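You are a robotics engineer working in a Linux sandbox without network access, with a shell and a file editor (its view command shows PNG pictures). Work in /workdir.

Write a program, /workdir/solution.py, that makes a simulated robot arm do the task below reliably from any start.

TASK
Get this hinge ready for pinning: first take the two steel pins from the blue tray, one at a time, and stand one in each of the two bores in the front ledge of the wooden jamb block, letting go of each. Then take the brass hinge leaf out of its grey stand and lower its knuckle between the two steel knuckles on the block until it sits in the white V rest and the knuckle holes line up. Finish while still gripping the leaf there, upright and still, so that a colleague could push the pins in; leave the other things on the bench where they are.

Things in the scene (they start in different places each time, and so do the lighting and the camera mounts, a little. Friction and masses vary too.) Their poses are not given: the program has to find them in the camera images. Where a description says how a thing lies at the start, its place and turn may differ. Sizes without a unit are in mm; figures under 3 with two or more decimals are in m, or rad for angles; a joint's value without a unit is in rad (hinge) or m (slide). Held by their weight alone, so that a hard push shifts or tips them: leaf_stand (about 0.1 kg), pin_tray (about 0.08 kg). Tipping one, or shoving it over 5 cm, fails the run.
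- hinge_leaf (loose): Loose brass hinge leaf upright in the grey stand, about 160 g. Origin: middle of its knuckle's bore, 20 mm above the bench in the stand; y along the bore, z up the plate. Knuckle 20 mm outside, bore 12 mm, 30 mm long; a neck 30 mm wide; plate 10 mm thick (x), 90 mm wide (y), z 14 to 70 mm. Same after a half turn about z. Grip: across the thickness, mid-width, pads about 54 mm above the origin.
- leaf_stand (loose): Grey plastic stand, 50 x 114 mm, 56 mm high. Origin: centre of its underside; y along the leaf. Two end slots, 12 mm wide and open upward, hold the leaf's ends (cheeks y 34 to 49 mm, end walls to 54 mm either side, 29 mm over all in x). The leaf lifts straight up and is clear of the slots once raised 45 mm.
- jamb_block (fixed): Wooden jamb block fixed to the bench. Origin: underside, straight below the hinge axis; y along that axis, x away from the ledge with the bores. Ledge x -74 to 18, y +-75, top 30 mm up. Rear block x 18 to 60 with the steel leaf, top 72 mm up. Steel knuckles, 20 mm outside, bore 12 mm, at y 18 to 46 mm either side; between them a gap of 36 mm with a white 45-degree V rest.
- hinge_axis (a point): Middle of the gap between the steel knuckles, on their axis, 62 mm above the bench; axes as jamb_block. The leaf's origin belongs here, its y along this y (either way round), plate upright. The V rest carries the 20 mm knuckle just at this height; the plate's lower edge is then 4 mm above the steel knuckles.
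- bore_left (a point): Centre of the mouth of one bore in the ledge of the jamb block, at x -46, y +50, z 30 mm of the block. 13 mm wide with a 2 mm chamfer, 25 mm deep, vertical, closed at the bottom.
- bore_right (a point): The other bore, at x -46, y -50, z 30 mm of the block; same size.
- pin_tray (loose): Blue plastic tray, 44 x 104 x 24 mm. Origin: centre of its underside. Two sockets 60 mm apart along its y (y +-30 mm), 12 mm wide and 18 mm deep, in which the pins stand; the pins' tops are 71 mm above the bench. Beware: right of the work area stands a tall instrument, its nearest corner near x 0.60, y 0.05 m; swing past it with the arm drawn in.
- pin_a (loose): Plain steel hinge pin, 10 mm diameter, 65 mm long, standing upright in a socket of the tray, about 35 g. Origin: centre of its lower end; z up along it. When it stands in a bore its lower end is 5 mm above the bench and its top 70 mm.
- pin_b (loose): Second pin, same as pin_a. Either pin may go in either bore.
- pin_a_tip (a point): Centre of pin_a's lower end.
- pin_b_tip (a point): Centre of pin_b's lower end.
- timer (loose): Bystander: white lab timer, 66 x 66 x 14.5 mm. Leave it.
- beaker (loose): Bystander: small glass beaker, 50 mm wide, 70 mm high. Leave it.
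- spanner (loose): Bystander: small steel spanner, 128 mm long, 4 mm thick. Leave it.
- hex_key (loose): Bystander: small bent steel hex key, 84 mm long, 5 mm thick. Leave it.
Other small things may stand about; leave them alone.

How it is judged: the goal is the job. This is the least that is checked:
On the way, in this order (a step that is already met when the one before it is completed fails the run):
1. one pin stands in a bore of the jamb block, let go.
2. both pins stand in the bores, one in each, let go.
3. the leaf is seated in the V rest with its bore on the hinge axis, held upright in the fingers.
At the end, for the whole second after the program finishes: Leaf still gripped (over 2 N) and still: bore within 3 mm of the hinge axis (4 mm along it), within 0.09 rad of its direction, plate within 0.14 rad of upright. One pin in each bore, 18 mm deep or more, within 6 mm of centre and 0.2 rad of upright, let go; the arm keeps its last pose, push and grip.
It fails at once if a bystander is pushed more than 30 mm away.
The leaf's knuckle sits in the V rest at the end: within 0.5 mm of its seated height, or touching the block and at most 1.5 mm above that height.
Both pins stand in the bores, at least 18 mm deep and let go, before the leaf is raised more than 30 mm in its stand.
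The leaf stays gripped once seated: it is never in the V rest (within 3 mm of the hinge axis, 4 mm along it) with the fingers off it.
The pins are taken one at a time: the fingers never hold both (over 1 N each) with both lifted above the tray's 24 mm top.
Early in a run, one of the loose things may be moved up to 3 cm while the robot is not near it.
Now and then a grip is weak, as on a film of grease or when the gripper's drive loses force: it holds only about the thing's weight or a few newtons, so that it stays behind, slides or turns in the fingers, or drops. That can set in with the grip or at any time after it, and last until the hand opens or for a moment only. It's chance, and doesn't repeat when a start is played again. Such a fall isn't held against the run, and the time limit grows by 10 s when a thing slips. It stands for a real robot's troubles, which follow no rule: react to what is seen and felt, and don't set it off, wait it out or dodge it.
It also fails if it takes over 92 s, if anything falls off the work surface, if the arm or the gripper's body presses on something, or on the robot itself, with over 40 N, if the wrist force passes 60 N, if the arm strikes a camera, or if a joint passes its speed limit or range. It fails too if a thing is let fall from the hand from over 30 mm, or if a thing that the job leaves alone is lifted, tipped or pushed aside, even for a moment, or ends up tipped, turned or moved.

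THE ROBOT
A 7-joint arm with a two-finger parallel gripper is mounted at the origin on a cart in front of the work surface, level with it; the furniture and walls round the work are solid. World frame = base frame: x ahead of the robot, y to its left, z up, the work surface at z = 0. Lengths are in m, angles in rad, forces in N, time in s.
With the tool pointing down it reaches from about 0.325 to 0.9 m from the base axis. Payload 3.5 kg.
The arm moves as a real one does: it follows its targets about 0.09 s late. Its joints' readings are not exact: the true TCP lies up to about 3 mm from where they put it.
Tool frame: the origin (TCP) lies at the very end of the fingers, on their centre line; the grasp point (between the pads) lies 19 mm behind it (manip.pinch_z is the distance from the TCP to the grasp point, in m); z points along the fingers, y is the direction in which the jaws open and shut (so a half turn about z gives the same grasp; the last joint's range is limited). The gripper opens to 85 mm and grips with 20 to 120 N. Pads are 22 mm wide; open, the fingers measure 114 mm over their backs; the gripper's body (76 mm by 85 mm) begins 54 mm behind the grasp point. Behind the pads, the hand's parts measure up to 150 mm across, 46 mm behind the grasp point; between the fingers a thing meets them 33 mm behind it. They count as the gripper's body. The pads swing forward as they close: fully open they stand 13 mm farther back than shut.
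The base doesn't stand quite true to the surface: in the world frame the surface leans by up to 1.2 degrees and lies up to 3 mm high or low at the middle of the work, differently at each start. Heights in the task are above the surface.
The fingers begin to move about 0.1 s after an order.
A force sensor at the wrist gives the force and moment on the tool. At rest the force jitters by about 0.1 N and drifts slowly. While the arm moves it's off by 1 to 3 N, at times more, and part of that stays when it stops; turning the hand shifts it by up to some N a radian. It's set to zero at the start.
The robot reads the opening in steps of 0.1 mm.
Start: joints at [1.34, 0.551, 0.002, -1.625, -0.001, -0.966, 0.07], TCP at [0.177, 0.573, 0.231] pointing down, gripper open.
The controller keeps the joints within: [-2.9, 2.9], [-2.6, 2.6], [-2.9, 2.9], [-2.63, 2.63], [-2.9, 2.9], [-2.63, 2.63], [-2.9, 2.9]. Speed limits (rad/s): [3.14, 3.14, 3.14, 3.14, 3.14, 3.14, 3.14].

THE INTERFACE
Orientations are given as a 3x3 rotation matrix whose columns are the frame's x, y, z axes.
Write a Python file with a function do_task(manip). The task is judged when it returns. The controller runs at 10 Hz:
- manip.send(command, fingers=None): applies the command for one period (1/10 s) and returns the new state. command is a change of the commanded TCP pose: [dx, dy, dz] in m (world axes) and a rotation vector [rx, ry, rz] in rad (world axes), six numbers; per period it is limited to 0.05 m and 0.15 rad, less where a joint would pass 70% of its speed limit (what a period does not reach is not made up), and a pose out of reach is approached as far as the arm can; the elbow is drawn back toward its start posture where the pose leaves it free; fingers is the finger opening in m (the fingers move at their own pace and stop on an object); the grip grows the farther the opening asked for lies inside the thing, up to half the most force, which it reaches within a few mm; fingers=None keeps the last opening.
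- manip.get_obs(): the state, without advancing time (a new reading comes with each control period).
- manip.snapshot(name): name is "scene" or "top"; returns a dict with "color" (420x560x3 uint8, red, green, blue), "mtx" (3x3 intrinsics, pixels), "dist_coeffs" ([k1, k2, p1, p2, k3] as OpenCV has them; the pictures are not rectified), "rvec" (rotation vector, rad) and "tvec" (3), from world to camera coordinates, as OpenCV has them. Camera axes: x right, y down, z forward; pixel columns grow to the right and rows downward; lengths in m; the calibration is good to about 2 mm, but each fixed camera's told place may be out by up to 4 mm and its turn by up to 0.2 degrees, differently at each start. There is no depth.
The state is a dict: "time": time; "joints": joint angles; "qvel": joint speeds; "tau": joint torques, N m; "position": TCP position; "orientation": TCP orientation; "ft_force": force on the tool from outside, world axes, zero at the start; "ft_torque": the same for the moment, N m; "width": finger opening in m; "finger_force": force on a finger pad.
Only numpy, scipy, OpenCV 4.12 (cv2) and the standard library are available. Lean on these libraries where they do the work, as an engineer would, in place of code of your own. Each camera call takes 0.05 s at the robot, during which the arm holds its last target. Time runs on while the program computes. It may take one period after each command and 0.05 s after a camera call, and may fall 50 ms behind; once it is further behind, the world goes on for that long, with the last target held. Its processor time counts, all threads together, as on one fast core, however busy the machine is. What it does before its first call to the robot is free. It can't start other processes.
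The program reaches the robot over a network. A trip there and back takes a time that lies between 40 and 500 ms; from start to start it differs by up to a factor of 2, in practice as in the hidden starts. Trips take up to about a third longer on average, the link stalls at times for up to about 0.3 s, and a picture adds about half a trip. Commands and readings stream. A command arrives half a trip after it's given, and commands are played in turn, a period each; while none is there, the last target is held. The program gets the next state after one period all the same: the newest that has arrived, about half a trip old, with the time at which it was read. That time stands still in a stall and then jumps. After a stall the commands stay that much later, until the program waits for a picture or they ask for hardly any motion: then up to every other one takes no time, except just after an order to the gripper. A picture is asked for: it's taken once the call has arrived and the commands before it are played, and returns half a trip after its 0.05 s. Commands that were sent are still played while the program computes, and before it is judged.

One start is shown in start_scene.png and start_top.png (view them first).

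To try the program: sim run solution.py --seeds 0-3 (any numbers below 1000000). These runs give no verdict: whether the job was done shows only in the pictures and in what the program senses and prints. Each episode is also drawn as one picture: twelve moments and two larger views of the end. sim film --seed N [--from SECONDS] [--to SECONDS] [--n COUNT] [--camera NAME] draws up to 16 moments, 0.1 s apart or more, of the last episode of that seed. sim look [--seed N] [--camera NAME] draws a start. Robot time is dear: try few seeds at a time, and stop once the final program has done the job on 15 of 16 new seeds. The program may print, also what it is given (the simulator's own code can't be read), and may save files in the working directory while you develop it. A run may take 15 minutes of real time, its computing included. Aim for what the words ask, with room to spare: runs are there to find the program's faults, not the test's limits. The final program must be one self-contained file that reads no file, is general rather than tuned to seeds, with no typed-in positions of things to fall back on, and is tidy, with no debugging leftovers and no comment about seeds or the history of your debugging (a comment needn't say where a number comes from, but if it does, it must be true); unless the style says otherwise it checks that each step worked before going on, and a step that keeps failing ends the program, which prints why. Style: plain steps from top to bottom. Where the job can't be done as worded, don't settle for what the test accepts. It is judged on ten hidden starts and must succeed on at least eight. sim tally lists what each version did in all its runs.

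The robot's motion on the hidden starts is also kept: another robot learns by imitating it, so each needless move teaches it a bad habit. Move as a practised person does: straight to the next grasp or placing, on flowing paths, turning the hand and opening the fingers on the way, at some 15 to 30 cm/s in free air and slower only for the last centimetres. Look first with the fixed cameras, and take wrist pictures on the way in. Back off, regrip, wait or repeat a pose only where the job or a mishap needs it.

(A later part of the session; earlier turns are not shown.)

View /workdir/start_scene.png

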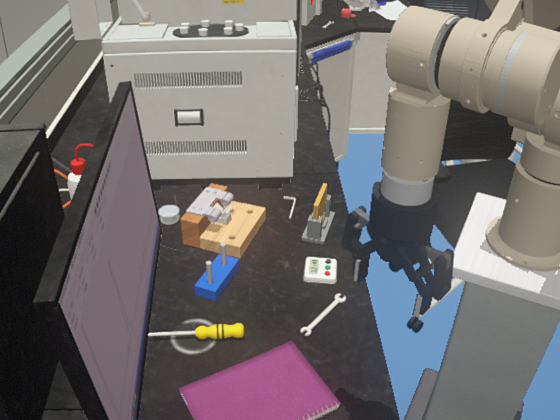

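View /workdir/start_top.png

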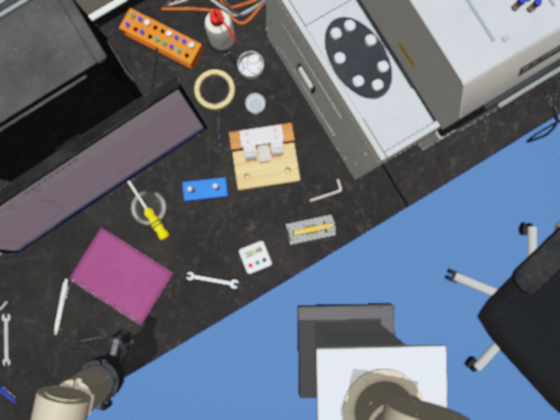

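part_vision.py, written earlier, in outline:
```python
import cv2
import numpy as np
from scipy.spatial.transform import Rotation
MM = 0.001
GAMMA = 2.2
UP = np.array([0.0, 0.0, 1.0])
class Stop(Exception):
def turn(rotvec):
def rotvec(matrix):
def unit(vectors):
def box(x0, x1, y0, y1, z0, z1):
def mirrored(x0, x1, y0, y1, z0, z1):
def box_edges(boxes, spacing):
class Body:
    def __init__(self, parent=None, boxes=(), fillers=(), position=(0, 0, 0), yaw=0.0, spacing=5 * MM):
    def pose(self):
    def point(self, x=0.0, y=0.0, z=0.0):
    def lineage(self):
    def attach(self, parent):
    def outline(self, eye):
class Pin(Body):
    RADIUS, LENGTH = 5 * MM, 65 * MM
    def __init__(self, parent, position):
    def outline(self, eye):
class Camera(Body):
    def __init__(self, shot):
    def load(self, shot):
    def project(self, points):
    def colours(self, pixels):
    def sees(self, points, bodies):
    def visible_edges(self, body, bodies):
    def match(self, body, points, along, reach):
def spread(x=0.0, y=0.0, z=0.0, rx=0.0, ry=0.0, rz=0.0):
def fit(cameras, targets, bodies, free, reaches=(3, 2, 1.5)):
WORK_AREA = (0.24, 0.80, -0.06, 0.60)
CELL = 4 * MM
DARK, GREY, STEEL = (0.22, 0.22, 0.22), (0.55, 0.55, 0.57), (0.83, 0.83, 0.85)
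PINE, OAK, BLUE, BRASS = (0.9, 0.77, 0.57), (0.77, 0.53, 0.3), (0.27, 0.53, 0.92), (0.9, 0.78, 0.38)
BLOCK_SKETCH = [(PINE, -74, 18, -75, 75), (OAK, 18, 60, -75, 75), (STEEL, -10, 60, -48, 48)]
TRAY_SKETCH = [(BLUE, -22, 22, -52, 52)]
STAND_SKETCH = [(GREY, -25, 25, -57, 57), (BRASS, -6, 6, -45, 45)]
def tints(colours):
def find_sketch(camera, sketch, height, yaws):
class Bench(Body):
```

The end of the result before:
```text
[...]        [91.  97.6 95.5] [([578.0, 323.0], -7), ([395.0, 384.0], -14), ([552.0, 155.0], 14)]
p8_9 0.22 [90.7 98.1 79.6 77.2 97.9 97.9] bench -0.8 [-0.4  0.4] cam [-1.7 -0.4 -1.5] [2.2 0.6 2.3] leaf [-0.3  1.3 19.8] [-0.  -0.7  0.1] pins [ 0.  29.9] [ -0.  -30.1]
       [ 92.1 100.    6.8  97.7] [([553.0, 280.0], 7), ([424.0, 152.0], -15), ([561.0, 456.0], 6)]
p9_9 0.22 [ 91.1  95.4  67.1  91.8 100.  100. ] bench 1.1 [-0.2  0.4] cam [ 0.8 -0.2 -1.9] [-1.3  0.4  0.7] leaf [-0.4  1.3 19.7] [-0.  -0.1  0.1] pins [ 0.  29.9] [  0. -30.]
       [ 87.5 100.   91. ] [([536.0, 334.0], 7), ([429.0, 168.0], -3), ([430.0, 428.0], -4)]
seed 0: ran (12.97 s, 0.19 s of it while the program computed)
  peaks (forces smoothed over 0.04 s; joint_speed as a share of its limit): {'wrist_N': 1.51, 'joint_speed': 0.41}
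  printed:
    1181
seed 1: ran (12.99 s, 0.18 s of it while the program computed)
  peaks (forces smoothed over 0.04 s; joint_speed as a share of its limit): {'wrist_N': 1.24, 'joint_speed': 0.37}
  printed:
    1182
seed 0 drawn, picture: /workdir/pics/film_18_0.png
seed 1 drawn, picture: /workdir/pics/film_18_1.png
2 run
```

```bash
cd /workdir; cat > tq.py <<'E'
import pickle,glob
from part_vision import *
np.set_printoptions(precision=1,suppress=True,linewidth=200)
rows=[]
for f in sorted(glob.glob('data/q*.pkl')):
    d=pickle.load(open(f,'rb'));top,sc=Camera(d['top']),Camera(d['scene']);b=Bench(top,sc)
    if not rows:
      for cp,cR,w,o in d['log']:
        print('%.2f'%o['time'],cp*1e3,(o['position']-cp)*1e3,np.degrees(rotvec(o['orientation']@cR.T)),w,'%.1f'%(o['width']*1e3),o['ft_force'],o['finger_force'])
    ims=[]
    for s,o,n in d['shots']:
        print(o['time'],d['log'][n-1][3]['time'],(o['position']-d['log'][n-1][0])*1e3,o['joints'])
        c=sc.project(o['position']).astype(int);k=7
        im=cv2.resize(s['color'][c[1]-55:c[1]+30,c[0]-22:c[0]+22,::-1],None,fx=k,fy=k,interpolation=cv2.INTER_CUBIC)
        w=o['width']*500
        for y in(-w,w):
          for x in (-11,11):
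            for z in(0,-37.5):
              q=(sc.project(o['position']+o['orientation']@np.array([x,y,z])*MM)-c+[22,55]+.5)*k
              cv2.circle(im,tuple(q.astype(int).tolist()),2,(0,0,255),-1)
        ims.append(im)
    rows.append(np.hstack(ims))
cv2.imwrite('z.png',np.vstack(rows))
E
python3 tq.py
```

View /workdir/z.png

View /workdir/pics/film_18_0.png

```text
0.51 [175.6 572.8 225.7] [-0.4  0.2  0.1] [ 0.  -0.  -0.1] 0.04 85.4 [-0.3 -0.1 -0.2] 0.0
0.61 [178.2 571.5 225.1] [-3.   1.5  0.8] [ 0.   0.  -0.3] 0.04 78.8 [-0.5  0.  -0.2] 0.0
0.70 [184.5 568.4 223.6] [-7.3  4.4  3.9] [ 0.2 -0.  -1. ] 0.04 66.2 [-1.3  0.3  0.1] 0.0
0.81 [195.3 563.1 221. ] [-11.6   6.9   7.2] [ 0.3 -0.2 -1.9] 0.04 50.4 [-1.  -0.1 -0.2] 0.0
0.91 [211.2 555.4 217.2] [-22.6  12.3  10.6] [ 0.4 -0.2 -3.3] 0.04 40.1 [-1.5  0.3 -0.3] 0.0
1.00 [231.9 545.2 212.3] [-34.   18.2  13.4] [ 0.5 -0.1 -4.7] 0.04 40.0 [-1.   0.8 -0.7] 0.0
1.11 [256.9 533.  206.3] [-40.4  21.2  15.1] [ 0.4 -0.1 -5.8] 0.04 40.0 [-0.9  1.  -0.2] 0.0
1.21 [285.5 519.  199.5] [-47.3  24.7  17.2] [ 0.5 -0.1 -6.8] 0.04 40.0 [-0.1  1.7 -0.5] 0.0
1.31 [316.6 503.8 192.1] [-52.3  27.4  19. ] [ 0.5 -0.1 -7.6] 0.04 40.0 [-3.3  1.  -0.6] 0.0
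1.41 [348.9 487.9 184.4] [-55.4  28.9  19.8] [ 0.5 -0.  -8.1] 0.04 40.0 [-1.6  1.6 -0.8] 0.0
1.50 [381.3 472.1 176.7] [-58.9  30.5  20.6] [ 0.5 -0.  -8.7] 0.04 40.0 [-0.8  1.4 -0.1] 0.0
1.61 [412.4 456.9 169.4] [-55.   27.8  19.3] [ 0.4  0.  -8.2] 0.04 40.0 [-1.3  1.7  1. ] 0.0
1.70 [441.  442.9 162.6] [-54.2  26.9  18.7] [ 0.3  0.1 -8.2] 0.04 40.0 [-1.3 -0.1 -0.4] 0.0
1.81 [466.  430.7 156.6] [-45.8  22.6  16.6] [ 0.3  0.1 -7.1] 0.04 40.0 [-1.8  0.6 -1.2] 0.0
1.91 [486.7 420.5 151.7] [-38.4  19.   14.6] [ 0.4  0.2 -6.1] 0.04 40.0 [-0.6 -1.   0. ] 0.0
2.00 [502.6 412.8 147.9] [-31.7  15.8  12.9] [ 0.4  0.2 -5.2] 0.04 40.0 [-1.1 -0.7  0.2] 0.0
2.10 [513.4 407.5 145.3] [-22.4  11.   10.4] [ 0.4  0.2 -3.9] 0.04 40.0 [-1.5 -0.4  0.6] 0.0
2.20 [519.7 404.4 143.8] [-13.5   6.5   8.1] [ 0.4  0.2 -2.7] 0.04 40.0 [-2.4 -0.8 -0.1] 0.0
2.31 [522.3 403.1 143.2] [-5.2  2.3  5.9] [ 0.4  0.3 -1.4] 0.04 40.0 [-1.5  0.2  0.6] 0.0
2.40 [522.7 402.9 143.1] [-0.7  0.2  4.9] [ 0.4  0.3 -0.7] 0.04 40.0 [-1.5 -0.6 -0.7] 0.0
2.51 [522.7 402.9 142. ] [0.9 1.  6.1] [ 0.5  0.2 -0.1] 0.04 40.0 [-2.4 -0.2 -0.6] 0.0
2.61 [522.7 402.9 135.9] [ 1.5  0.6 12.6] [ 0.5  0.2 -0. ] 0.04 40.0 [-1.6 -0.5 -0.1] 0.0
2.70 [522.7 402.9 124.7] [ 1.6  0.5 22.6] [ 0.5  0.2 -0. ] 0.04 40.0 [-2.2 -0.2  0. ] 0.0
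2.81 [522.7 402.9 111.5] [ 2.4  1.7 28.9] [0.6 0.  0. ] 0.04 40.0 [-1.7 -0.2  0.5] 0.0
2.90 [522.7 402.9 100.4] [ 1.7  1.1 28.4] [ 0.5  0.2 -0. ] 0.04 40.0 [-1.5 -1.   0.5] 0.0
3.00 [522.7 402.9  94.3] [ 0.8  0.4 20.1] [ 0.4  0.3 -0. ] 0.04 40.0 [-2.7 -1.9 -0.1] 0.0
3.11 [522.7 402.9  93.1] [ 0.4 -0.   9.5] [ 0.3  0.4 -0. ] 0.04 40.0 [-1.4  0.4 -0.9] 0.0
3.20 [522.7 402.9  93.1] [0.6 0.  5.1] [ 0.4  0.4 -0. ] 0.04 40.0 [-2.2 -0.6 -0.6] 0.0
3.30 [522.7 402.9  93.1] [0.8 0.  4.9] [ 0.4  0.3 -0. ] 0.04 40.0 [-2.1 -0.5 -0.1] 0.0
3.40 [522.7 402.9  93.1] [1.2 0.3 5.4] [ 0.4  0.2 -0. ] 0.04 40.0 [-2.2 -0.5 -0. ] 0.0
3.50 [522.7 402.9  93.1] [1.5 0.6 6.1] [ 0.5  0.2 -0. ] 0.04 40.0 [-2.1 -0.   0. ] 0.0
3.61 [522.7 402.9  93.1] [1.7 0.7 6.3] [ 0.5  0.2 -0. ] 0.04 40.0 [-2.4 -0.1 -0.2] 0.0
3.71 [522.7 402.9  93.1] [1.6 0.7 6. ] [ 0.5  0.2 -0. ] 0.04 40.0 [-2.3 -0.4 -0.3] 0.0
3.81 [522.7 402.9  93.1] [1.6 0.7 5.7] [ 0.5  0.2 -0. ] 0.04 40.0 [-2.3 -0.3 -0.4] 0.0
3.90 [522.7 402.9  93.1] [1.6 0.7 5.6] [ 0.5  0.2 -0. ] 0.04 40.0 [-2.1 -0.5 -0.3] 0.0
4.17 [522.7 402.9  93.1] [1.4 0.6 5.5] [ 0.5  0.2 -0. ] 0.025 40.0 [-2.4 -0.3 -0.1] 0.0
4.27 [522.7 402.9  93.1] [1.5 0.5 5.6] [ 0.5  0.2 -0. ] 0.025 34.1 [-2.1 -0.3 -0.2] 0.0
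4.38 [522.7 402.9  93.1] [1.5 0.5 5.6] [ 0.5  0.2 -0. ] 0.025 25.0 [-2.  -0.2 -0.1] 0.0
4.47 [522.7 402.9  93.1] [1.4 0.5 5.6] [ 0.5  0.2 -0. ] 0.025 25.0 [-2.1  0.1 -0.3] 0.0
4.58 [522.7 402.9  93.1] [1.4 0.5 5.6] [ 0.5  0.2 -0. ] 0.025 25.0 [-2.2 -0.2 -0.2] 0.0
4.67 [522.7 402.9  93.1] [1.4 0.5 5.6] [ 0.5  0.2 -0. ] 0.025 25.0 [-2.2 -0.1 -0.3] 0.0
4.78 [522.7 402.9  93.1] [1.4 0.5 5.6] [ 0.5  0.2 -0. ] 0.025 25.0 [-2.2 -0.4 -0.1] 0.0
4.99 [522.7 402.9  93.1] [1.4 0.5 5.5] [ 0.5  0.2 -0. ] 0.01 25.0 [-2.  -0.4 -0.1] 0.0
5.10 [522.7 402.9  93.1] [1.4 0.5 5.6] [ 0.5  0.2 -0. ] 0.01 17.8 [-2.2 -0.3 -0.3] 0.0
5.20 [522.7 402.9  93.1] [1.4 0.5 5.6] [ 0.5  0.2 -0. ] 0.01 10.0 [-2.3 -0.3 -0.4] 0.0
5.29 [522.7 402.9  93.1] [1.4 0.5 5.6] [ 0.5  0.2 -0. ] 0.01 10.0 [-2.2 -0.3  0.1] 0.0
5.39 [522.7 402.9  93.1] [1.4 0.5 5.5] [ 0.5  0.2 -0. ] 0.01 10.0 [-2.2 -0.3 -0.1] 0.0
5.50 [522.7 402.9  93.1] [1.4 0.5 5.6] [ 0.5  0.2 -0. ] 0.01 10.0 [-2.3 -0.3 -0.4] 0.0
5.60 [522.7 402.9  93.1] [1.4 0.5 5.6] [ 0.5  0.2 -0. ] 0.01 10.0 [-2.3 -0.6 -0.3] 0.0
5.81 [523.2 402.1  93.2] [0.8 1.3 5.5] [ 0.5  0.2 -0. ] 0.04 10.0 [-2.   0.1 -0.2] 0.0
5.92 [526.4 397.6  93.6] [-2.2  5.6  5.1] [0.5 0.2 0. ] 0.04 17.1 [-1.8 -0.4  0.1] 0.0
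6.02 [533.2 387.9  94.4] [-7.5 13.2  4.4] [0.5 0.3 0.2] 0.04 32.0 [-2.6  0.8  0.3] 0.0
6.12 [543.2 373.6  95.6] [-11.7  18.8   3.3] [0.5 0.3 0.2] 0.04 40.0 [-2.7  0.5 -0.2] 0.0
6.21 [555.1 356.7  97.1] [-14.6  22.8   3. ] [0.4 0.3 0.1] 0.04 40.0 [-3.2 -0.6  0.3] 0.0
6.31 [566.9 339.9  98.5] [-14.4  22.6   3.3] [ 0.4  0.2 -0.1] 0.04 40.0 [-3.4 -1.1 -0.2] 0.0
6.42 [576.9 325.6  99.7] [-10.8  17.2   4. ] [ 0.4  0.2 -0.3] 0.04 40.0 [-3.4  0.  -0.9] 0.0
6.52 [583.7 315.9 100.5] [-6.8 11.   4.5] [ 0.4  0.2 -0.4] 0.04 40.0 [-3.1 -1.8 -0.8] 0.0
6.62 [586.9 311.3 100.9] [-2.4  5.3  5.4] [ 0.4  0.2 -0.3] 0.04 40.0 [-2.  -0.4 -0.1] 0.0
6.72 [587.5 310.6 101. ] [0.9 1.2 6.1] [ 0.5  0.2 -0.2] 0.04 40.0 [-1.6 -1.   0.3] 0.0
6.81 [587.5 310.6 101. ] [1.6 0.4 6. ] [ 0.5  0.2 -0.1] 0.04 40.0 [-1.9 -0.9 -0.2] 0.0
6.91 [587.5 310.6 101. ] [1.2 1.4 5.7] [0.5 0.2 0.1] 0.04 40.0 [-2.4  0.1 -0. ] 0.0
7.01 [587.5 310.6 101. ] [1.  1.5 5.5] [0.5 0.2 0.1] 0.04 40.0 [-2.2 -0.3  0. ] 0.0
7.11 [587.5 310.6 101. ] [1.2 1.2 5.6] [0.5 0.2 0. ] 0.04 40.0 [-2.4  0.1  0.1] 0.0
7.22 [587.5 310.6 101. ] [1.3 0.8 5.6] [0.5 0.2 0. ] 0.04 40.0 [-2.3 -0.1 -0. ] 0.0
7.31 [587.5 310.6 101. ] [1.3 0.7 5.6] [ 0.5  0.2 -0. ] 0.04 40.0 [-1.9 -0.1 -0.2] 0.0
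7.53 [587.5 310.6 102.7] [1.4 0.6 3.8] [ 0.5  0.2 -0. ] 0.04 40.0 [-2.  -0.1 -0.2] 0.0
7.64 [587.5 310.6 110.5] [ 0.9  0.3 -3.6] [ 0.4  0.3 -0. ] 0.04 40.0 [-1.8 -0.1 -0.6] 0.0
7.73 [587.5 310.6 121.5] [  0.1  -0.1 -10.3] [ 0.4  0.5 -0. ] 0.04 40.0 [-2.5  0.4 -0.8] 0.0
7.84 [587.5 310.6 129.3] [ 1.2  0.3 -5.8] [ 0.4  0.3 -0. ] 0.04 40.0 [-1.7 -0.1  0.2] 0.0
7.93 [587.5 310.6 131. ] [2.5 0.9 2.8] [ 0.5  0.  -0. ] 0.04 40.0 [-2.   0.9  1.1] 0.0
8.04 [586.8 309.6 130.9] [3.1 2.  7.3] [ 0.6  0.  -0. ] 0.04 40.0 [-2.   0.   0.6] 0.0
8.13 [583.  303.8 130.6] [6.  7.1 6.7] [ 0.5  0.1 -0. ] 0.04 40.0 [-1.7 -0.  -0.4] 0.0
8.24 [574.4 290.9 129.7] [10.5 16.1  5.7] [0.5 0.3 0.1] 0.04 40.0 [-2.1  0.   0.2] 0.0
8.34 [561.  270.6 128.5] [17.  26.8  5.7] [0.5 0.3 0.1] 0.04 40.0 [-2.4 -0.4  1.1] 0.0
8.44 [543.7 244.6 126.8] [23.1 35.1  6.7] [0.5 0.3 0.1] 0.04 40.0 [-2.9 -0.6 -0.1] 0.0
8.54 [524.4 215.4 125. ] [26.9 40.3  7.7] [0.5 0.2 0.1] 0.04 40.0 [-1.7  0.  -0.5] 0.0
8.64 [505.  186.2 123.1] [27.9 41.1  8.4] [0.5 0.2 0.1] 0.04 40.0 [-1.9 -2.6 -0.6] 0.0
8.73 [487.8 160.2 121.5] [27.5 39.9  9. ] [0.5 0.2 0. ] 0.04 40.0 [-0.4 -0.   1. ] 0.0
8.84 [474.4 140.  120.2] [21.3 30.1  8.9] [ 0.5  0.2 -0. ] 0.04 40.0 [-2.7 -0.4 -0.9] 0.0
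8.94 [465.8 127.  119.4] [15.  20.3  8.6] [ 0.5  0.1 -0.1] 0.04 40.0 [-3.4 -1.5 -0.3] 0.0
9.04 [461.9 121.2 119. ] [ 8.4 10.3  8.1] [ 0.5  0.1 -0.1] 0.04 40.0 [-2.6 -1.2  0.7] 0.0
9.14 [461.3 120.3 118.9] [3.8 3.1 7.4] [ 0.5  0.1 -0.1] 0.04 40.0 [-1.8 -0.6  0.5] 0.0
9.24 [461.3 120.3 118.9] [2.3 1.2 6.6] [ 0.5  0.1 -0. ] 0.04 40.0 [-2.2 -0.5 -0.2] 0.0
9.34 [461.3 120.3 118.9] [2.3 0.8 6.2] [ 0.5  0.1 -0. ] 0.04 40.0 [-1.5 -0.2  0.1] 0.0
9.43 [461.3 120.3 118.9] [1.7 0.6 5.7] [ 0.5  0.2 -0. ] 0.04 40.0 [-1.8 -0.3  0.1] 0.0
9.54 [461.3 120.3 118.9] [1.5 0.5 5.5] [ 0.5  0.2 -0. ] 0.04 40.0 [-1.8 -0.4 -0.3] 0.0
9.64 [461.3 120.3 118.9] [1.6 0.6 5.5] [ 0.5  0.2 -0. ] 0.04 40.0 [-1.6 -0.6 -0.1] 0.0
9.73 [461.3 120.3 118.9] [1.7 0.6 5.6] [ 0.5  0.2 -0. ] 0.04 40.0 [-2.  -0.4 -0.2] 0.0
10.02 [461.3 120.3 118.9] [1.5 0.5 5.5] [0.5 0.2 0.3] 0.04 40.0 [-2.2 -0.5  0. ] 0.0
10.12 [461.3 120.3 118.9] [1.4 0.5 5.6] [0.4 0.2 1.9] 0.04 40.0 [-1.5 -0.4 -0.1] 0.0
10.22 [461.3 120.3 118.9] [1.4 0.5 5.6] [0.4 0.2 4.4] 0.04 40.0 [-2.5 -0.2 -0.1] 0.0
10.32 [461.3 120.3 118.9] [1.4 0.5 5.6] [0.4 0.2 6.6] 0.04 40.0 [-1.5 -0.1  0.1] 0.0
10.43 [461.3 120.3 118.9] [1.4 0.5 5.6] [0.4 0.1 8.2] 0.04 40.0 [-1.3  0.1  0.2] 0.0
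10.52 [461.3 120.3 118.9] [1.4 0.5 5.5] [0.4 0.1 9.1] 0.04 40.0 [-1.4 -0.4  0.1] 0.0
10.62 [461.3 120.3 118.9] [1.4 0.6 5.4] [0.4 0.  8.2] 0.04 40.0 [-0.8 -0.7  0. ] 0.0
10.72 [461.3 120.3 118.9] [1.4 0.7 5.3] [ 0.4 -0.   5.6] 0.04 40.0 [-0.6 -0.4  0.4] 0.0
10.82 [461.3 120.3 118.9] [1.3 0.8 5.2] [ 0.4 -0.1  3.4] 0.04 40.0 [-1.2 -0.7 -0. ] 0.0
10.92 [461.3 120.3 118.9] [1.3 0.8 5.2] [ 0.5 -0.1  1.1] 0.04 40.0 [-0.2 -0.1 -0.2] 0.0
11.02 [461.3 120.3 118.9] [1.3 0.7 5.3] [ 0.5 -0.1  0.2] 0.04 40.0 [-0.4 -0.1 -0.1] 0.0
11.12 [461.3 120.3 118.9] [1.4 0.7 5.4] [ 0.5 -0.1 -0.1] 0.04 40.0 [-0.6 -0.  -0.2] 0.0
11.22 [461.3 120.3 118.9] [1.3 0.7 5.5] [ 0.5 -0.1 -0.1] 0.04 40.0 [-1.1  0.4 -0.7] 0.0
11.32 [461.3 120.3 118.9] [1.3 0.6 5.6] [ 0.5 -0.1 -0.1] 0.04 40.0 [-1.1 -0.1 -0.4] 0.0
11.42 [461.3 120.3 118.9] [1.4 0.5 5.6] [ 0.5 -0.1 -0.1] 0.04 40.0 [-1.  -0.2 -0.3] 0.0
11.53 [461.3 120.3 118.9] [1.4 0.5 5.6] [ 0.5 -0.1 -0.1] 0.04 40.0 [-0.9  0.  -0.3] 0.0
4.075 3.9 [1.5 0.6 5.6] [ 0.6  0.8  0.1 -1.6 -0.1 -0.8 -1.4]
4.8917 4.775 [1.4 0.5 5.6] [ 0.7  0.8  0.1 -1.6 -0.1 -0.8 -1.4]
5.7167 5.6 [1.4 0.5 5.6] [ 0.7  0.8  0.1 -1.6 -0.1 -0.8 -1.4]
7.4417 7.3083 [1.4 0.6 5.5] [ 0.5  0.8  0.1 -1.5 -0.1 -0.8 -1.6]
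9.925 9.7333 [1.5 0.6 5.6] [ 0.4  0.6 -0.  -2.   0.1 -0.6 -1.9]
11.6417 11.525 [1.4 0.5 5.6] [ 0.5  0.6 -0.2 -2.   0.2 -0.6 -1.4]
4.0667 3.925 [ 1.5 -0.4  0.2] [ 0.7  0.8  0.1 -1.6 -0.1 -0.7 -1.2]
4.9083 4.7667 [ 1.4 -0.5  0.2] [ 0.7  0.8  0.1 -1.6 -0.1 -0.7 -1.2]
5.75 5.6083 [ 1.4 -0.5  0.2] [ 0.7  0.8  0.1 -1.6 -0.1 -0.7 -1.2]
7.4917 7.3417 [ 1.3 -0.3  0.2] [ 0.5  0.8  0.1 -1.6 -0.1 -0.8 -1.5]
9.925 9.7917 [ 1.6 -0.4  0.2] [ 0.5  0.6 -0.  -1.9  0.  -0.6 -1.6]
11.6667 11.525 [ 1.3 -0.6  0.3] [ 0.6  0.6 -0.1 -1.9  0.1 -0.6 -1.3]
```

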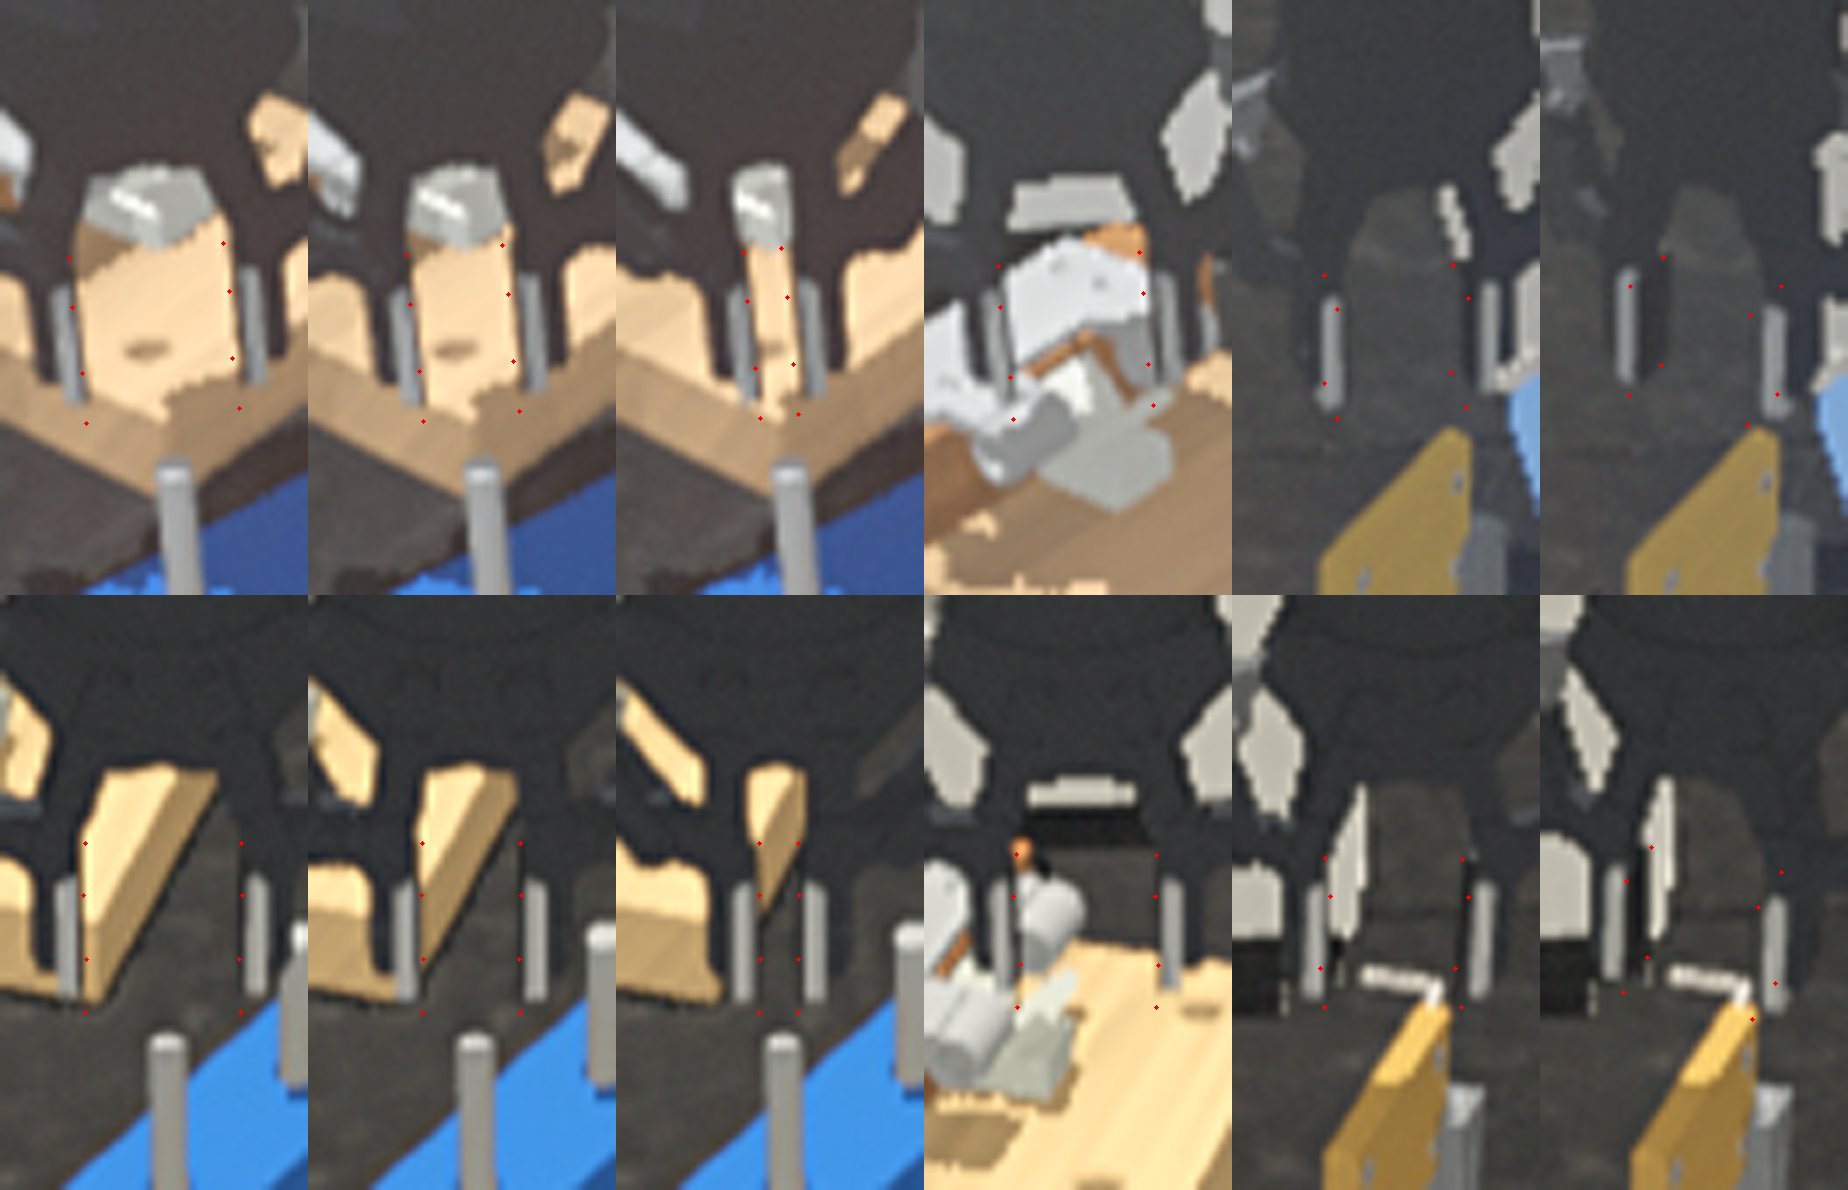

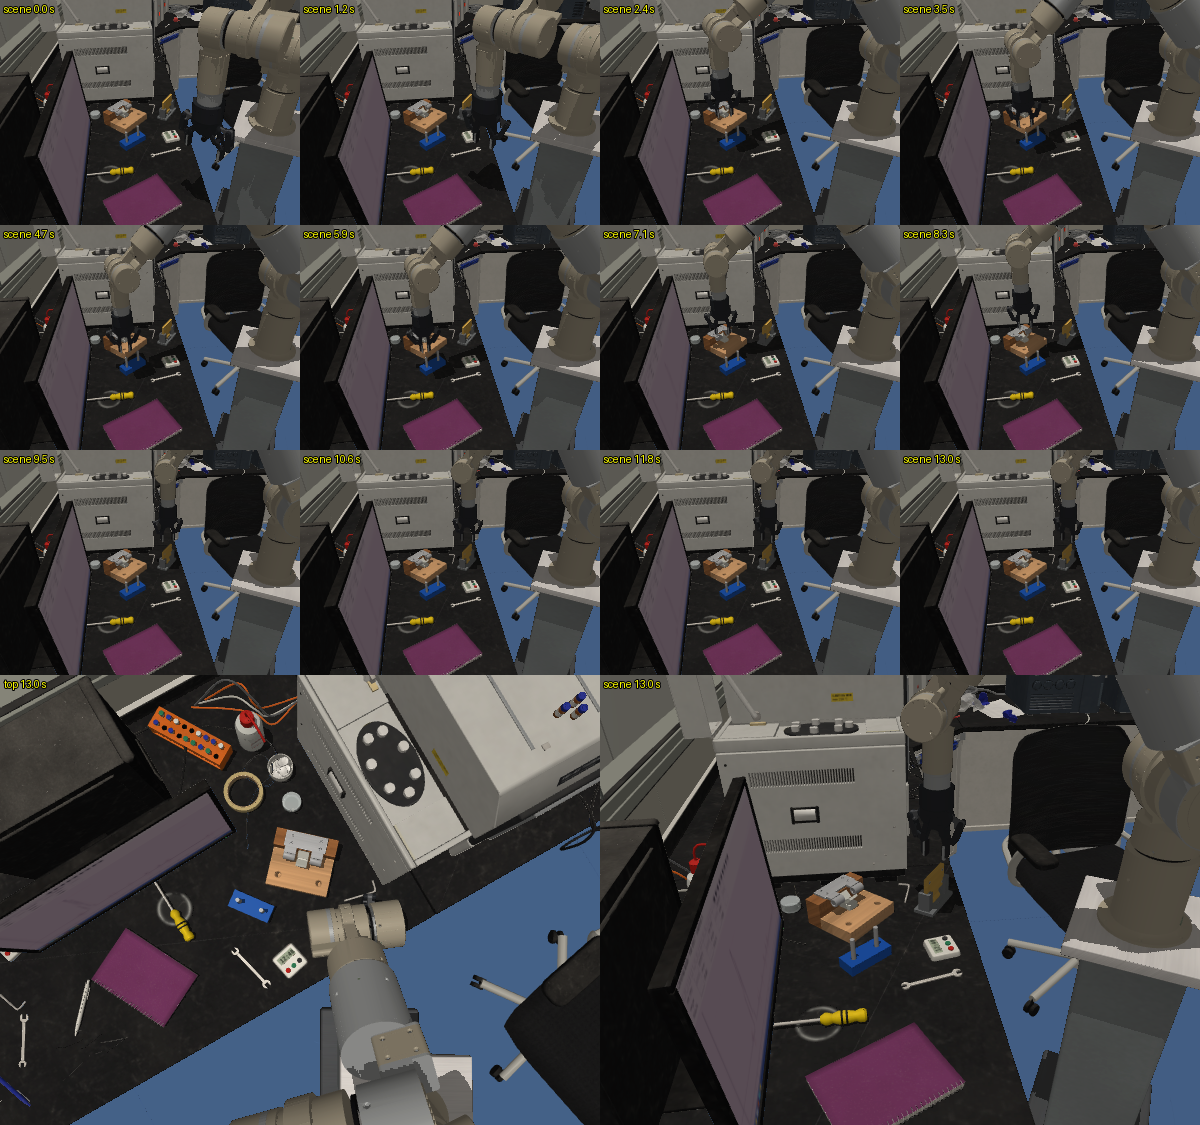

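```bash
cd /workdir; cat > tm.py <<'E'
import pickle,glob
from part_vision import *
d=pickle.load(open('data/p0_875.pkl','rb'));top,sc=Camera(d['top']),Camera(d['scene'])
x,y=np.meshgrid(np.arange(0.1,1.0,.001),np.arange(-.1,.9,.001))
im=(255*top.colours(top.project(np.stack([x,y,0*x],-1)))**(1/2.2)).astype(np.uint8)[...,::-1].copy()
for f in sorted(glob.glob('data/p*.pkl')):
    e=pickle.load(open(f,'rb'));b=Bench(Camera(e['top']),Camera(e['scene']))
    for o,c in((b.pins[0],(255,0,0)),(b.pins[1],(255,0,0)),(b.leaf,(0,255,255)),(b.block,(0,0,255))):
        p=o.point();cv2.circle(im,(int((p[0]-.1)*1e3),int((p[1]+.1)*1e3)),4,c,-1)
for v in np.arange(0,1000,100): cv2.line(im,(v,0),(v,999),(0,120,0));cv2.line(im,(0,v),(999,v),(0,120,0))
cv2.imwrite('z.png',np.hstack([im,cv2.resize(d['scene']['color'][:,:378,::-1],(900,1000))]))
E
python3 tm.py
```

View /workdir/z.png

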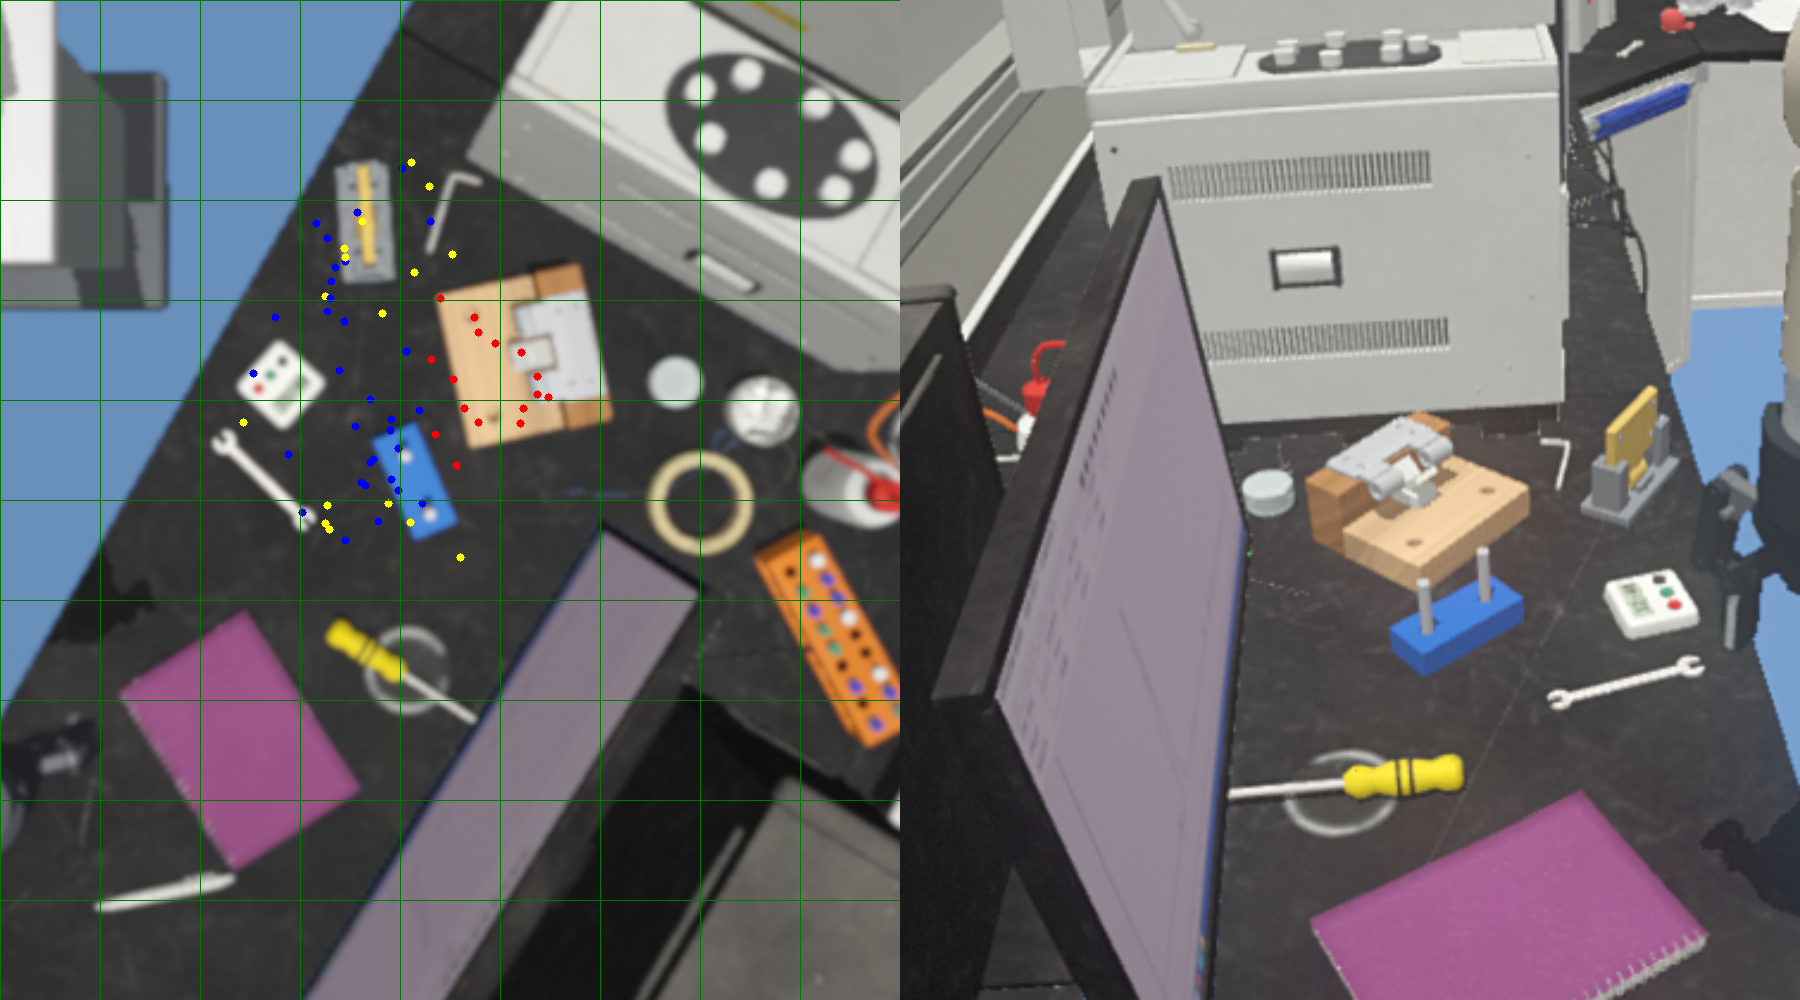

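```bash
cd /workdir; cat > tm.py <<'E'
import pickle,glob
from part_vision import *
rows=[]
def draw(cam,pts,box,k):
    im=(255*cam.image[box[1]:box[3],box[0]:box[2],::-1]**(1/2.2)).astype(np.uint8)
    im=cv2.resize(im,None,fx=k,fy=k,interpolation=cv2.INTER_CUBIC)
    for p,c in pts:
        for q in (cam.project(p)-box[:2]+.5)*k: cv2.circle(im,tuple(q.astype(int).tolist()),2,c,-1)
    return im
for f in ('data/p2_932.pkl','data/p12_1002.pkl'):
    e=pickle.load(open(f,'rb'));top,sc=Camera(e['top']),Camera(e['scene']);b=Bench(top,sc)
    z=np.arange(0,.41,.05)
    pts=[(np.c_[0*z+.567,0*z+.054,z],(0,0,255)),(np.c_[0*z+.60,0*z+.05,z],(0,255,0))]
    rows.append(np.hstack([draw(top,pts,np.array((290,60,450,260)),4),draw(sc,pts,np.array((200,0,380,200)),4)]))
cv2.imwrite('z.png',np.vstack(rows))
d=pickle.load(open(sorted(glob.glob('data/q*'))[0],'rb'));top,sc=Camera(d['top']),Camera(d['scene']);b=Bench(top,sc)
ims=[]
for s,o,n in (d['shots'][0],d['shots'][2],d['shots'][3]):
    sc.load(s);y,z=np.meshgrid(np.arange(-100,100,.4),np.arange(-260,20,.4))
    im=(255*sc.colours(sc.project(o['position']+np.stack([0*y,y,z],-1)*MM@o['orientation'].T))**(1/3.5)).astype(np.uint8)[...,::-1].copy()
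    im[::50,::4]=(0,255,0);im[::4,::50]=(0,255,0);ims.append(im)
cv2.imwrite('z2.png',np.hstack(ims))
E
python3 tm.py
```

View /workdir/z.png

View /workdir/z2.png

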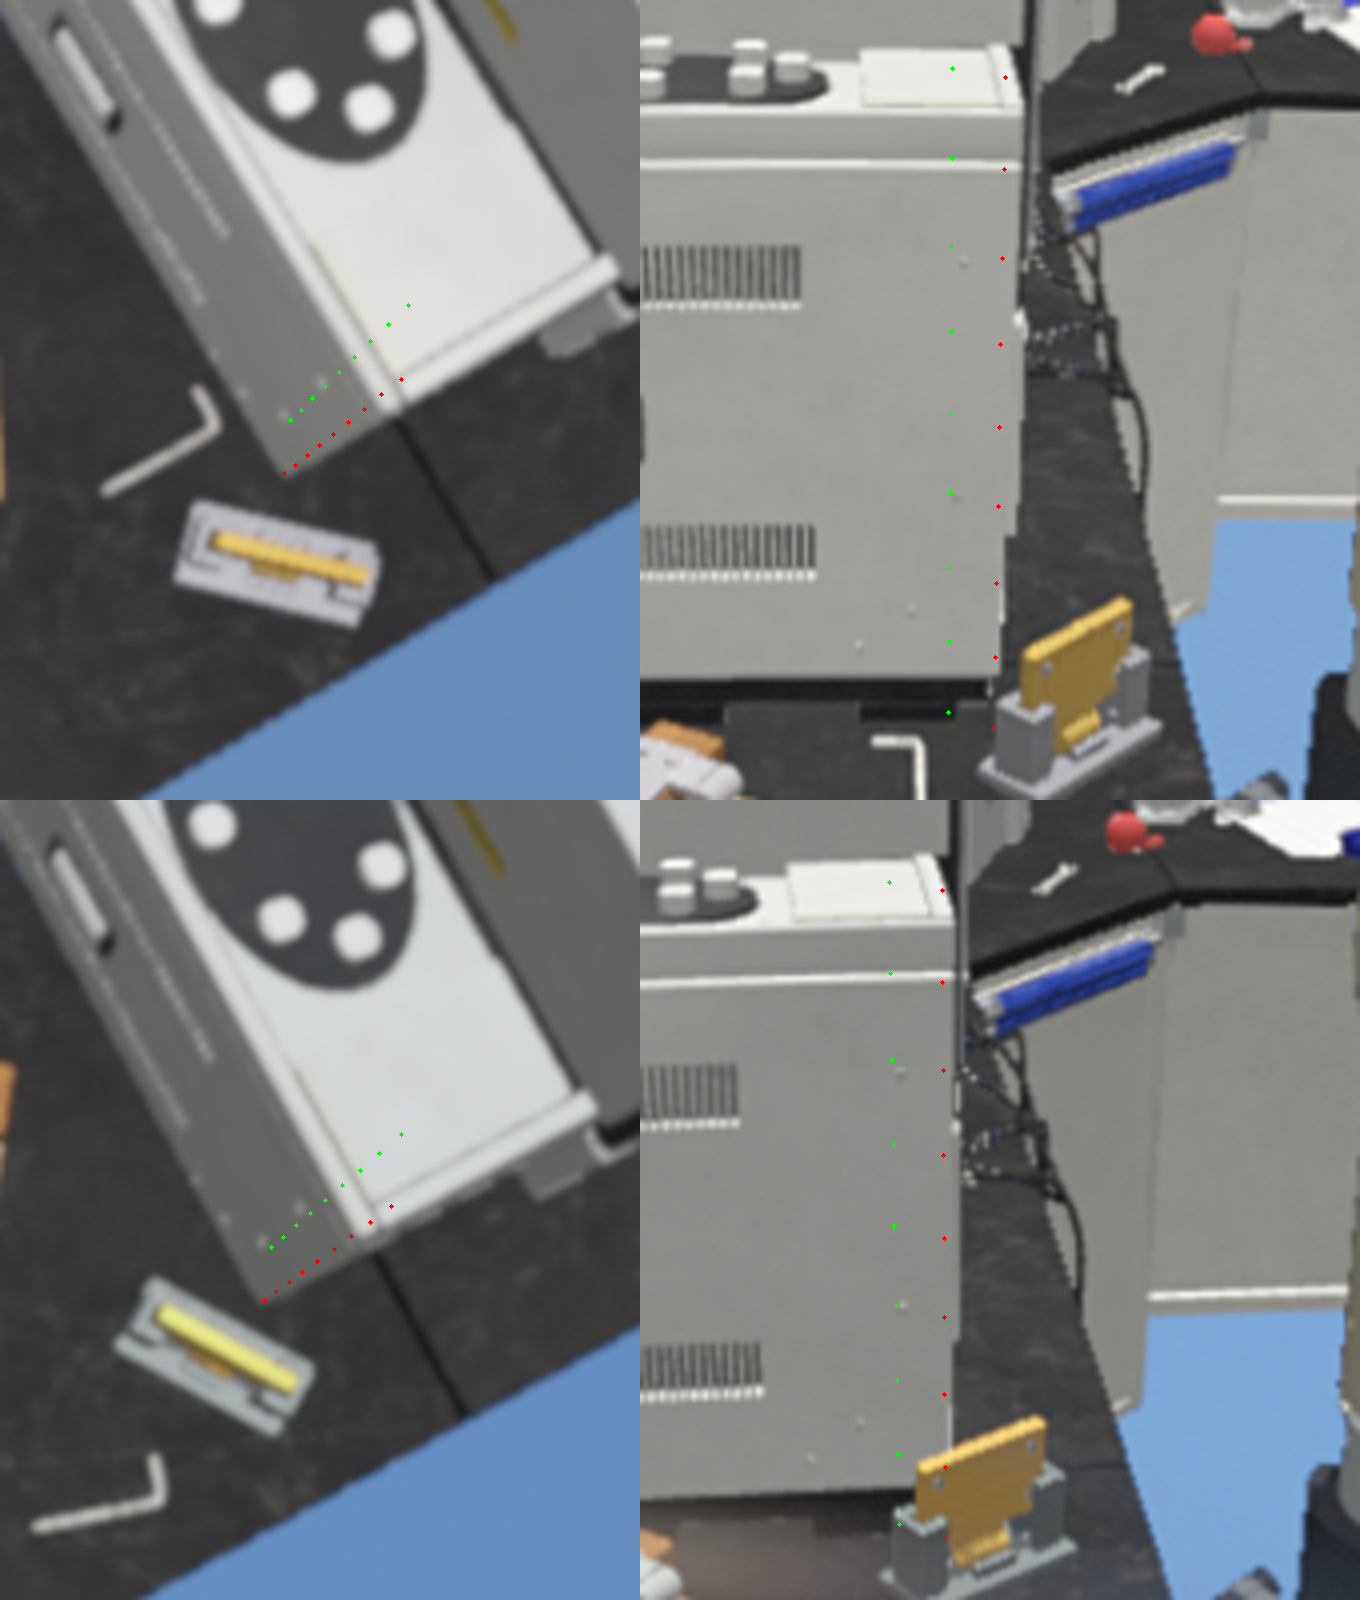

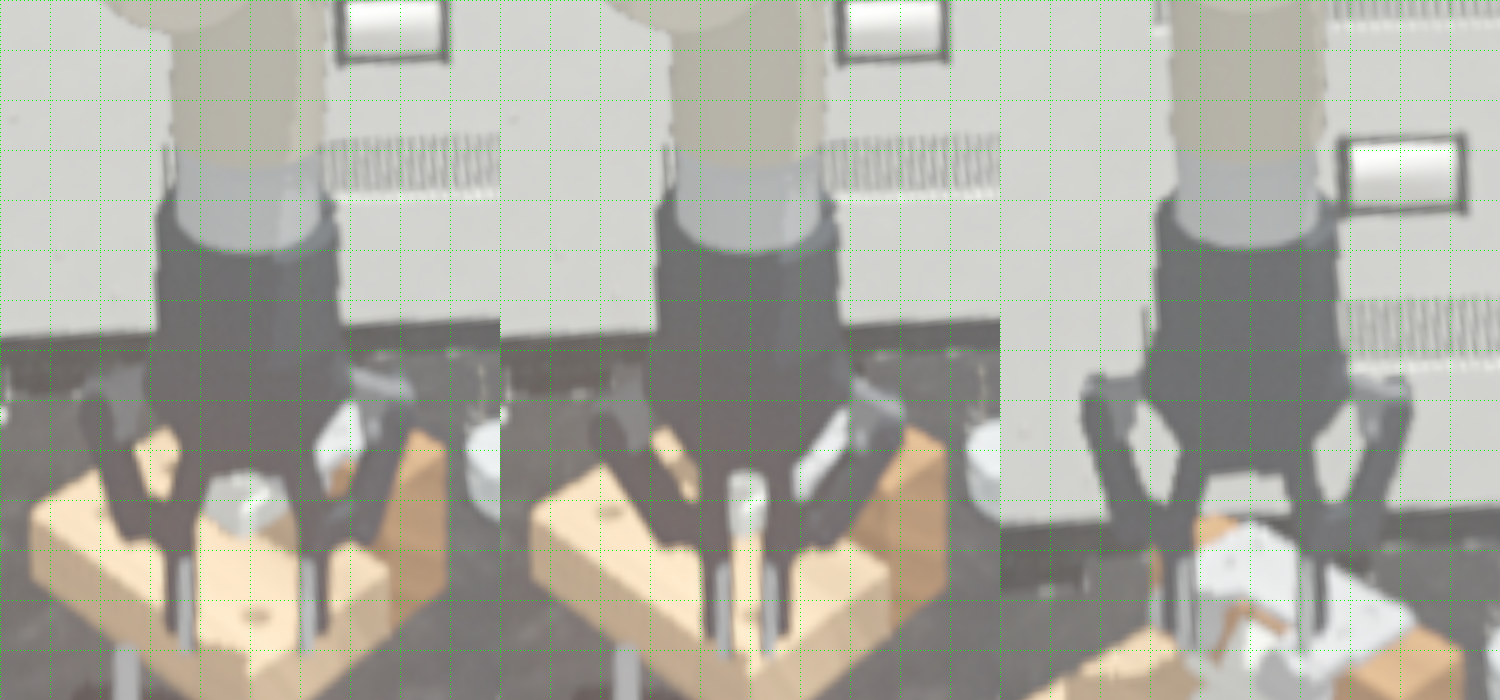

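```bash
cd /workdir; cat > probe3_tail.py <<'E'

def do_task(manip):
    np.set_printoptions(precision=2,suppress=True,linewidth=200)
    o=manip.get_obs();cp,cR=o['position'].copy(),o['orientation'].copy()
    def go(p,R,T,w=None,hold=3,guard=None):
        nonlocal cp,cR,o
        p=np.array(p);p0,R0=cp,cR;rv=rotvec(R@R0.T);n=int(T*10);f0=o['ft_force'];m0=o['ft_torque']
        for i in range(1,n+1+hold):
            u=min(i/n,1);s=u if guard else u**3*(10-15*u+6*u*u)
            q=p0+s*(p-p0);Q=turn(rv*s)@R0
            o=manip.send(np.r_[q-cp,rotvec(Q@cR.T)],w);cp,cR=q,Q
            if guard and np.linalg.norm(o['ft_force']-f0)>guard:
                for k in range(5):
                    print('  ',cp*1e3,o['position']*1e3,o['ft_force']-f0,o['ft_torque']-m0);o=manip.send(np.zeros(6))
                return
        if guard: print('  free to',o['position'])
    def tool(a):
        y=np.array([np.cos(a),np.sin(a),0]);return np.c_[np.cross(y,-UP),y,-UP]
    R=tool(0)
    go([.42,.2,.2],R,2,.025,0)
    for y in (.054,.085,0.02):
        print(y);go([.46,y,.11],R,1.2);go([.6,y,.11],R,7,guard=5);go([.46,y,.11],R,1)
    print('front');go([.5,.2,.16],R,1);R=tool(.52);go([.62,.19,.16],R,1);go([.62,.09,.16],R,5,guard=5);go([.62,.19,.16],R,1)
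    go([.45,.19,.16],R,1)
E
cat part_vision.py probe3_tail.py > probe3.py; sim run probe3.py --seeds 1
```

```text
seed 1: ran (29.87 s)
  peaks (forces smoothed over 0.04 s; joint_speed as a share of its limit): {'wrist_N': 14.57, 'joint_speed': 0.35}
  printed:
    0.054
       [502.  54. 110.] [498.08  53.19 109.92] [-6.06 -0.08  1.22] [0.03 0.58 0.08]
       [502.  54. 110.] [497.86  53.06 109.51] [-11.21   0.42   1.84] [0.05 1.11 0.14]
       [502.  54. 110.] [497.7   52.93 109.08] [-13.39   0.42   1.85] [0.06 1.33 0.15]
       [502.  54. 110.] [497.7   52.91 108.95] [-12.42  -0.39   0.18] [-0.01  1.33  0.13]
       [502.  54. 110.] [497.69  52.89 108.93] [-12.38  -0.27   0.06] [-0.01  1.33  0.12]
    0.085
       [520.  85. 110.] [516.37  85.97 109.68] [-5.6   5.75  0.23] [0.66 0.61 0.3 ]
       [520.  85. 110.] [517.61  86.64 109.41] [-6.51  7.   -0.65] [0.89 0.8  0.43]
       [520.  85. 110.] [518.71  87.22 109.24] [-6.93  8.7  -0.31] [0.99 0.81 0.46]
       [520.  85. 110.] [518.93  87.31 109.22] [-6.24  8.53 -0.91] [0.99 0.76 0.49]
       [520.  85. 110.] [518.96  87.33 109.21] [-6.2   8.5  -0.59] [1.   0.76 0.47]
    0.02
       [522.  20. 110.] [517.28  18.53 109.77] [-6.94 -2.94  1.4 ] [-0.31  0.76 -0.1 ]
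       [522.  20. 110.] [517.56  17.79 109.51] [-10.46  -4.78   2.3 ] [-0.49  1.08 -0.17]
       [522.  20. 110.] [517.88  17.11 109.2 ] [-11.26  -5.83   0.75] [-0.64  1.24 -0.22]
       [522.  20. 110.] [518.    16.94 109.12] [-9.94 -6.21 -1.47] [-0.73  1.21 -0.29]
       [522.  20. 110.] [518.01  16.91 109.12] [-10.28  -6.46  -1.18] [-0.73  1.21 -0.29]
    front
       [620. 136. 160.] [621.1  140.62 160.18] [-2.08  6.22  0.73] [0.38 0.11 0.04]
       [620. 136. 160.] [620.83 140.71 160.12] [-3.16 11.05  1.79] [0.7  0.19 0.09]
       [620. 136. 160.] [620.64 140.76 160.09] [-3.58 12.28  1.63] [0.79 0.21 0.1 ]
       [620. 136. 160.] [620.56 140.76 160.07] [-3.47 13.14  1.29] [0.85 0.23 0.1 ]
       [620. 136. 160.] [620.44 140.76 160.06] [-3.59 14.01  1.15] [0.92 0.23 0.11]
seed 1 drawn, picture: /workdir/pics/film_19_1.png
1 run
```

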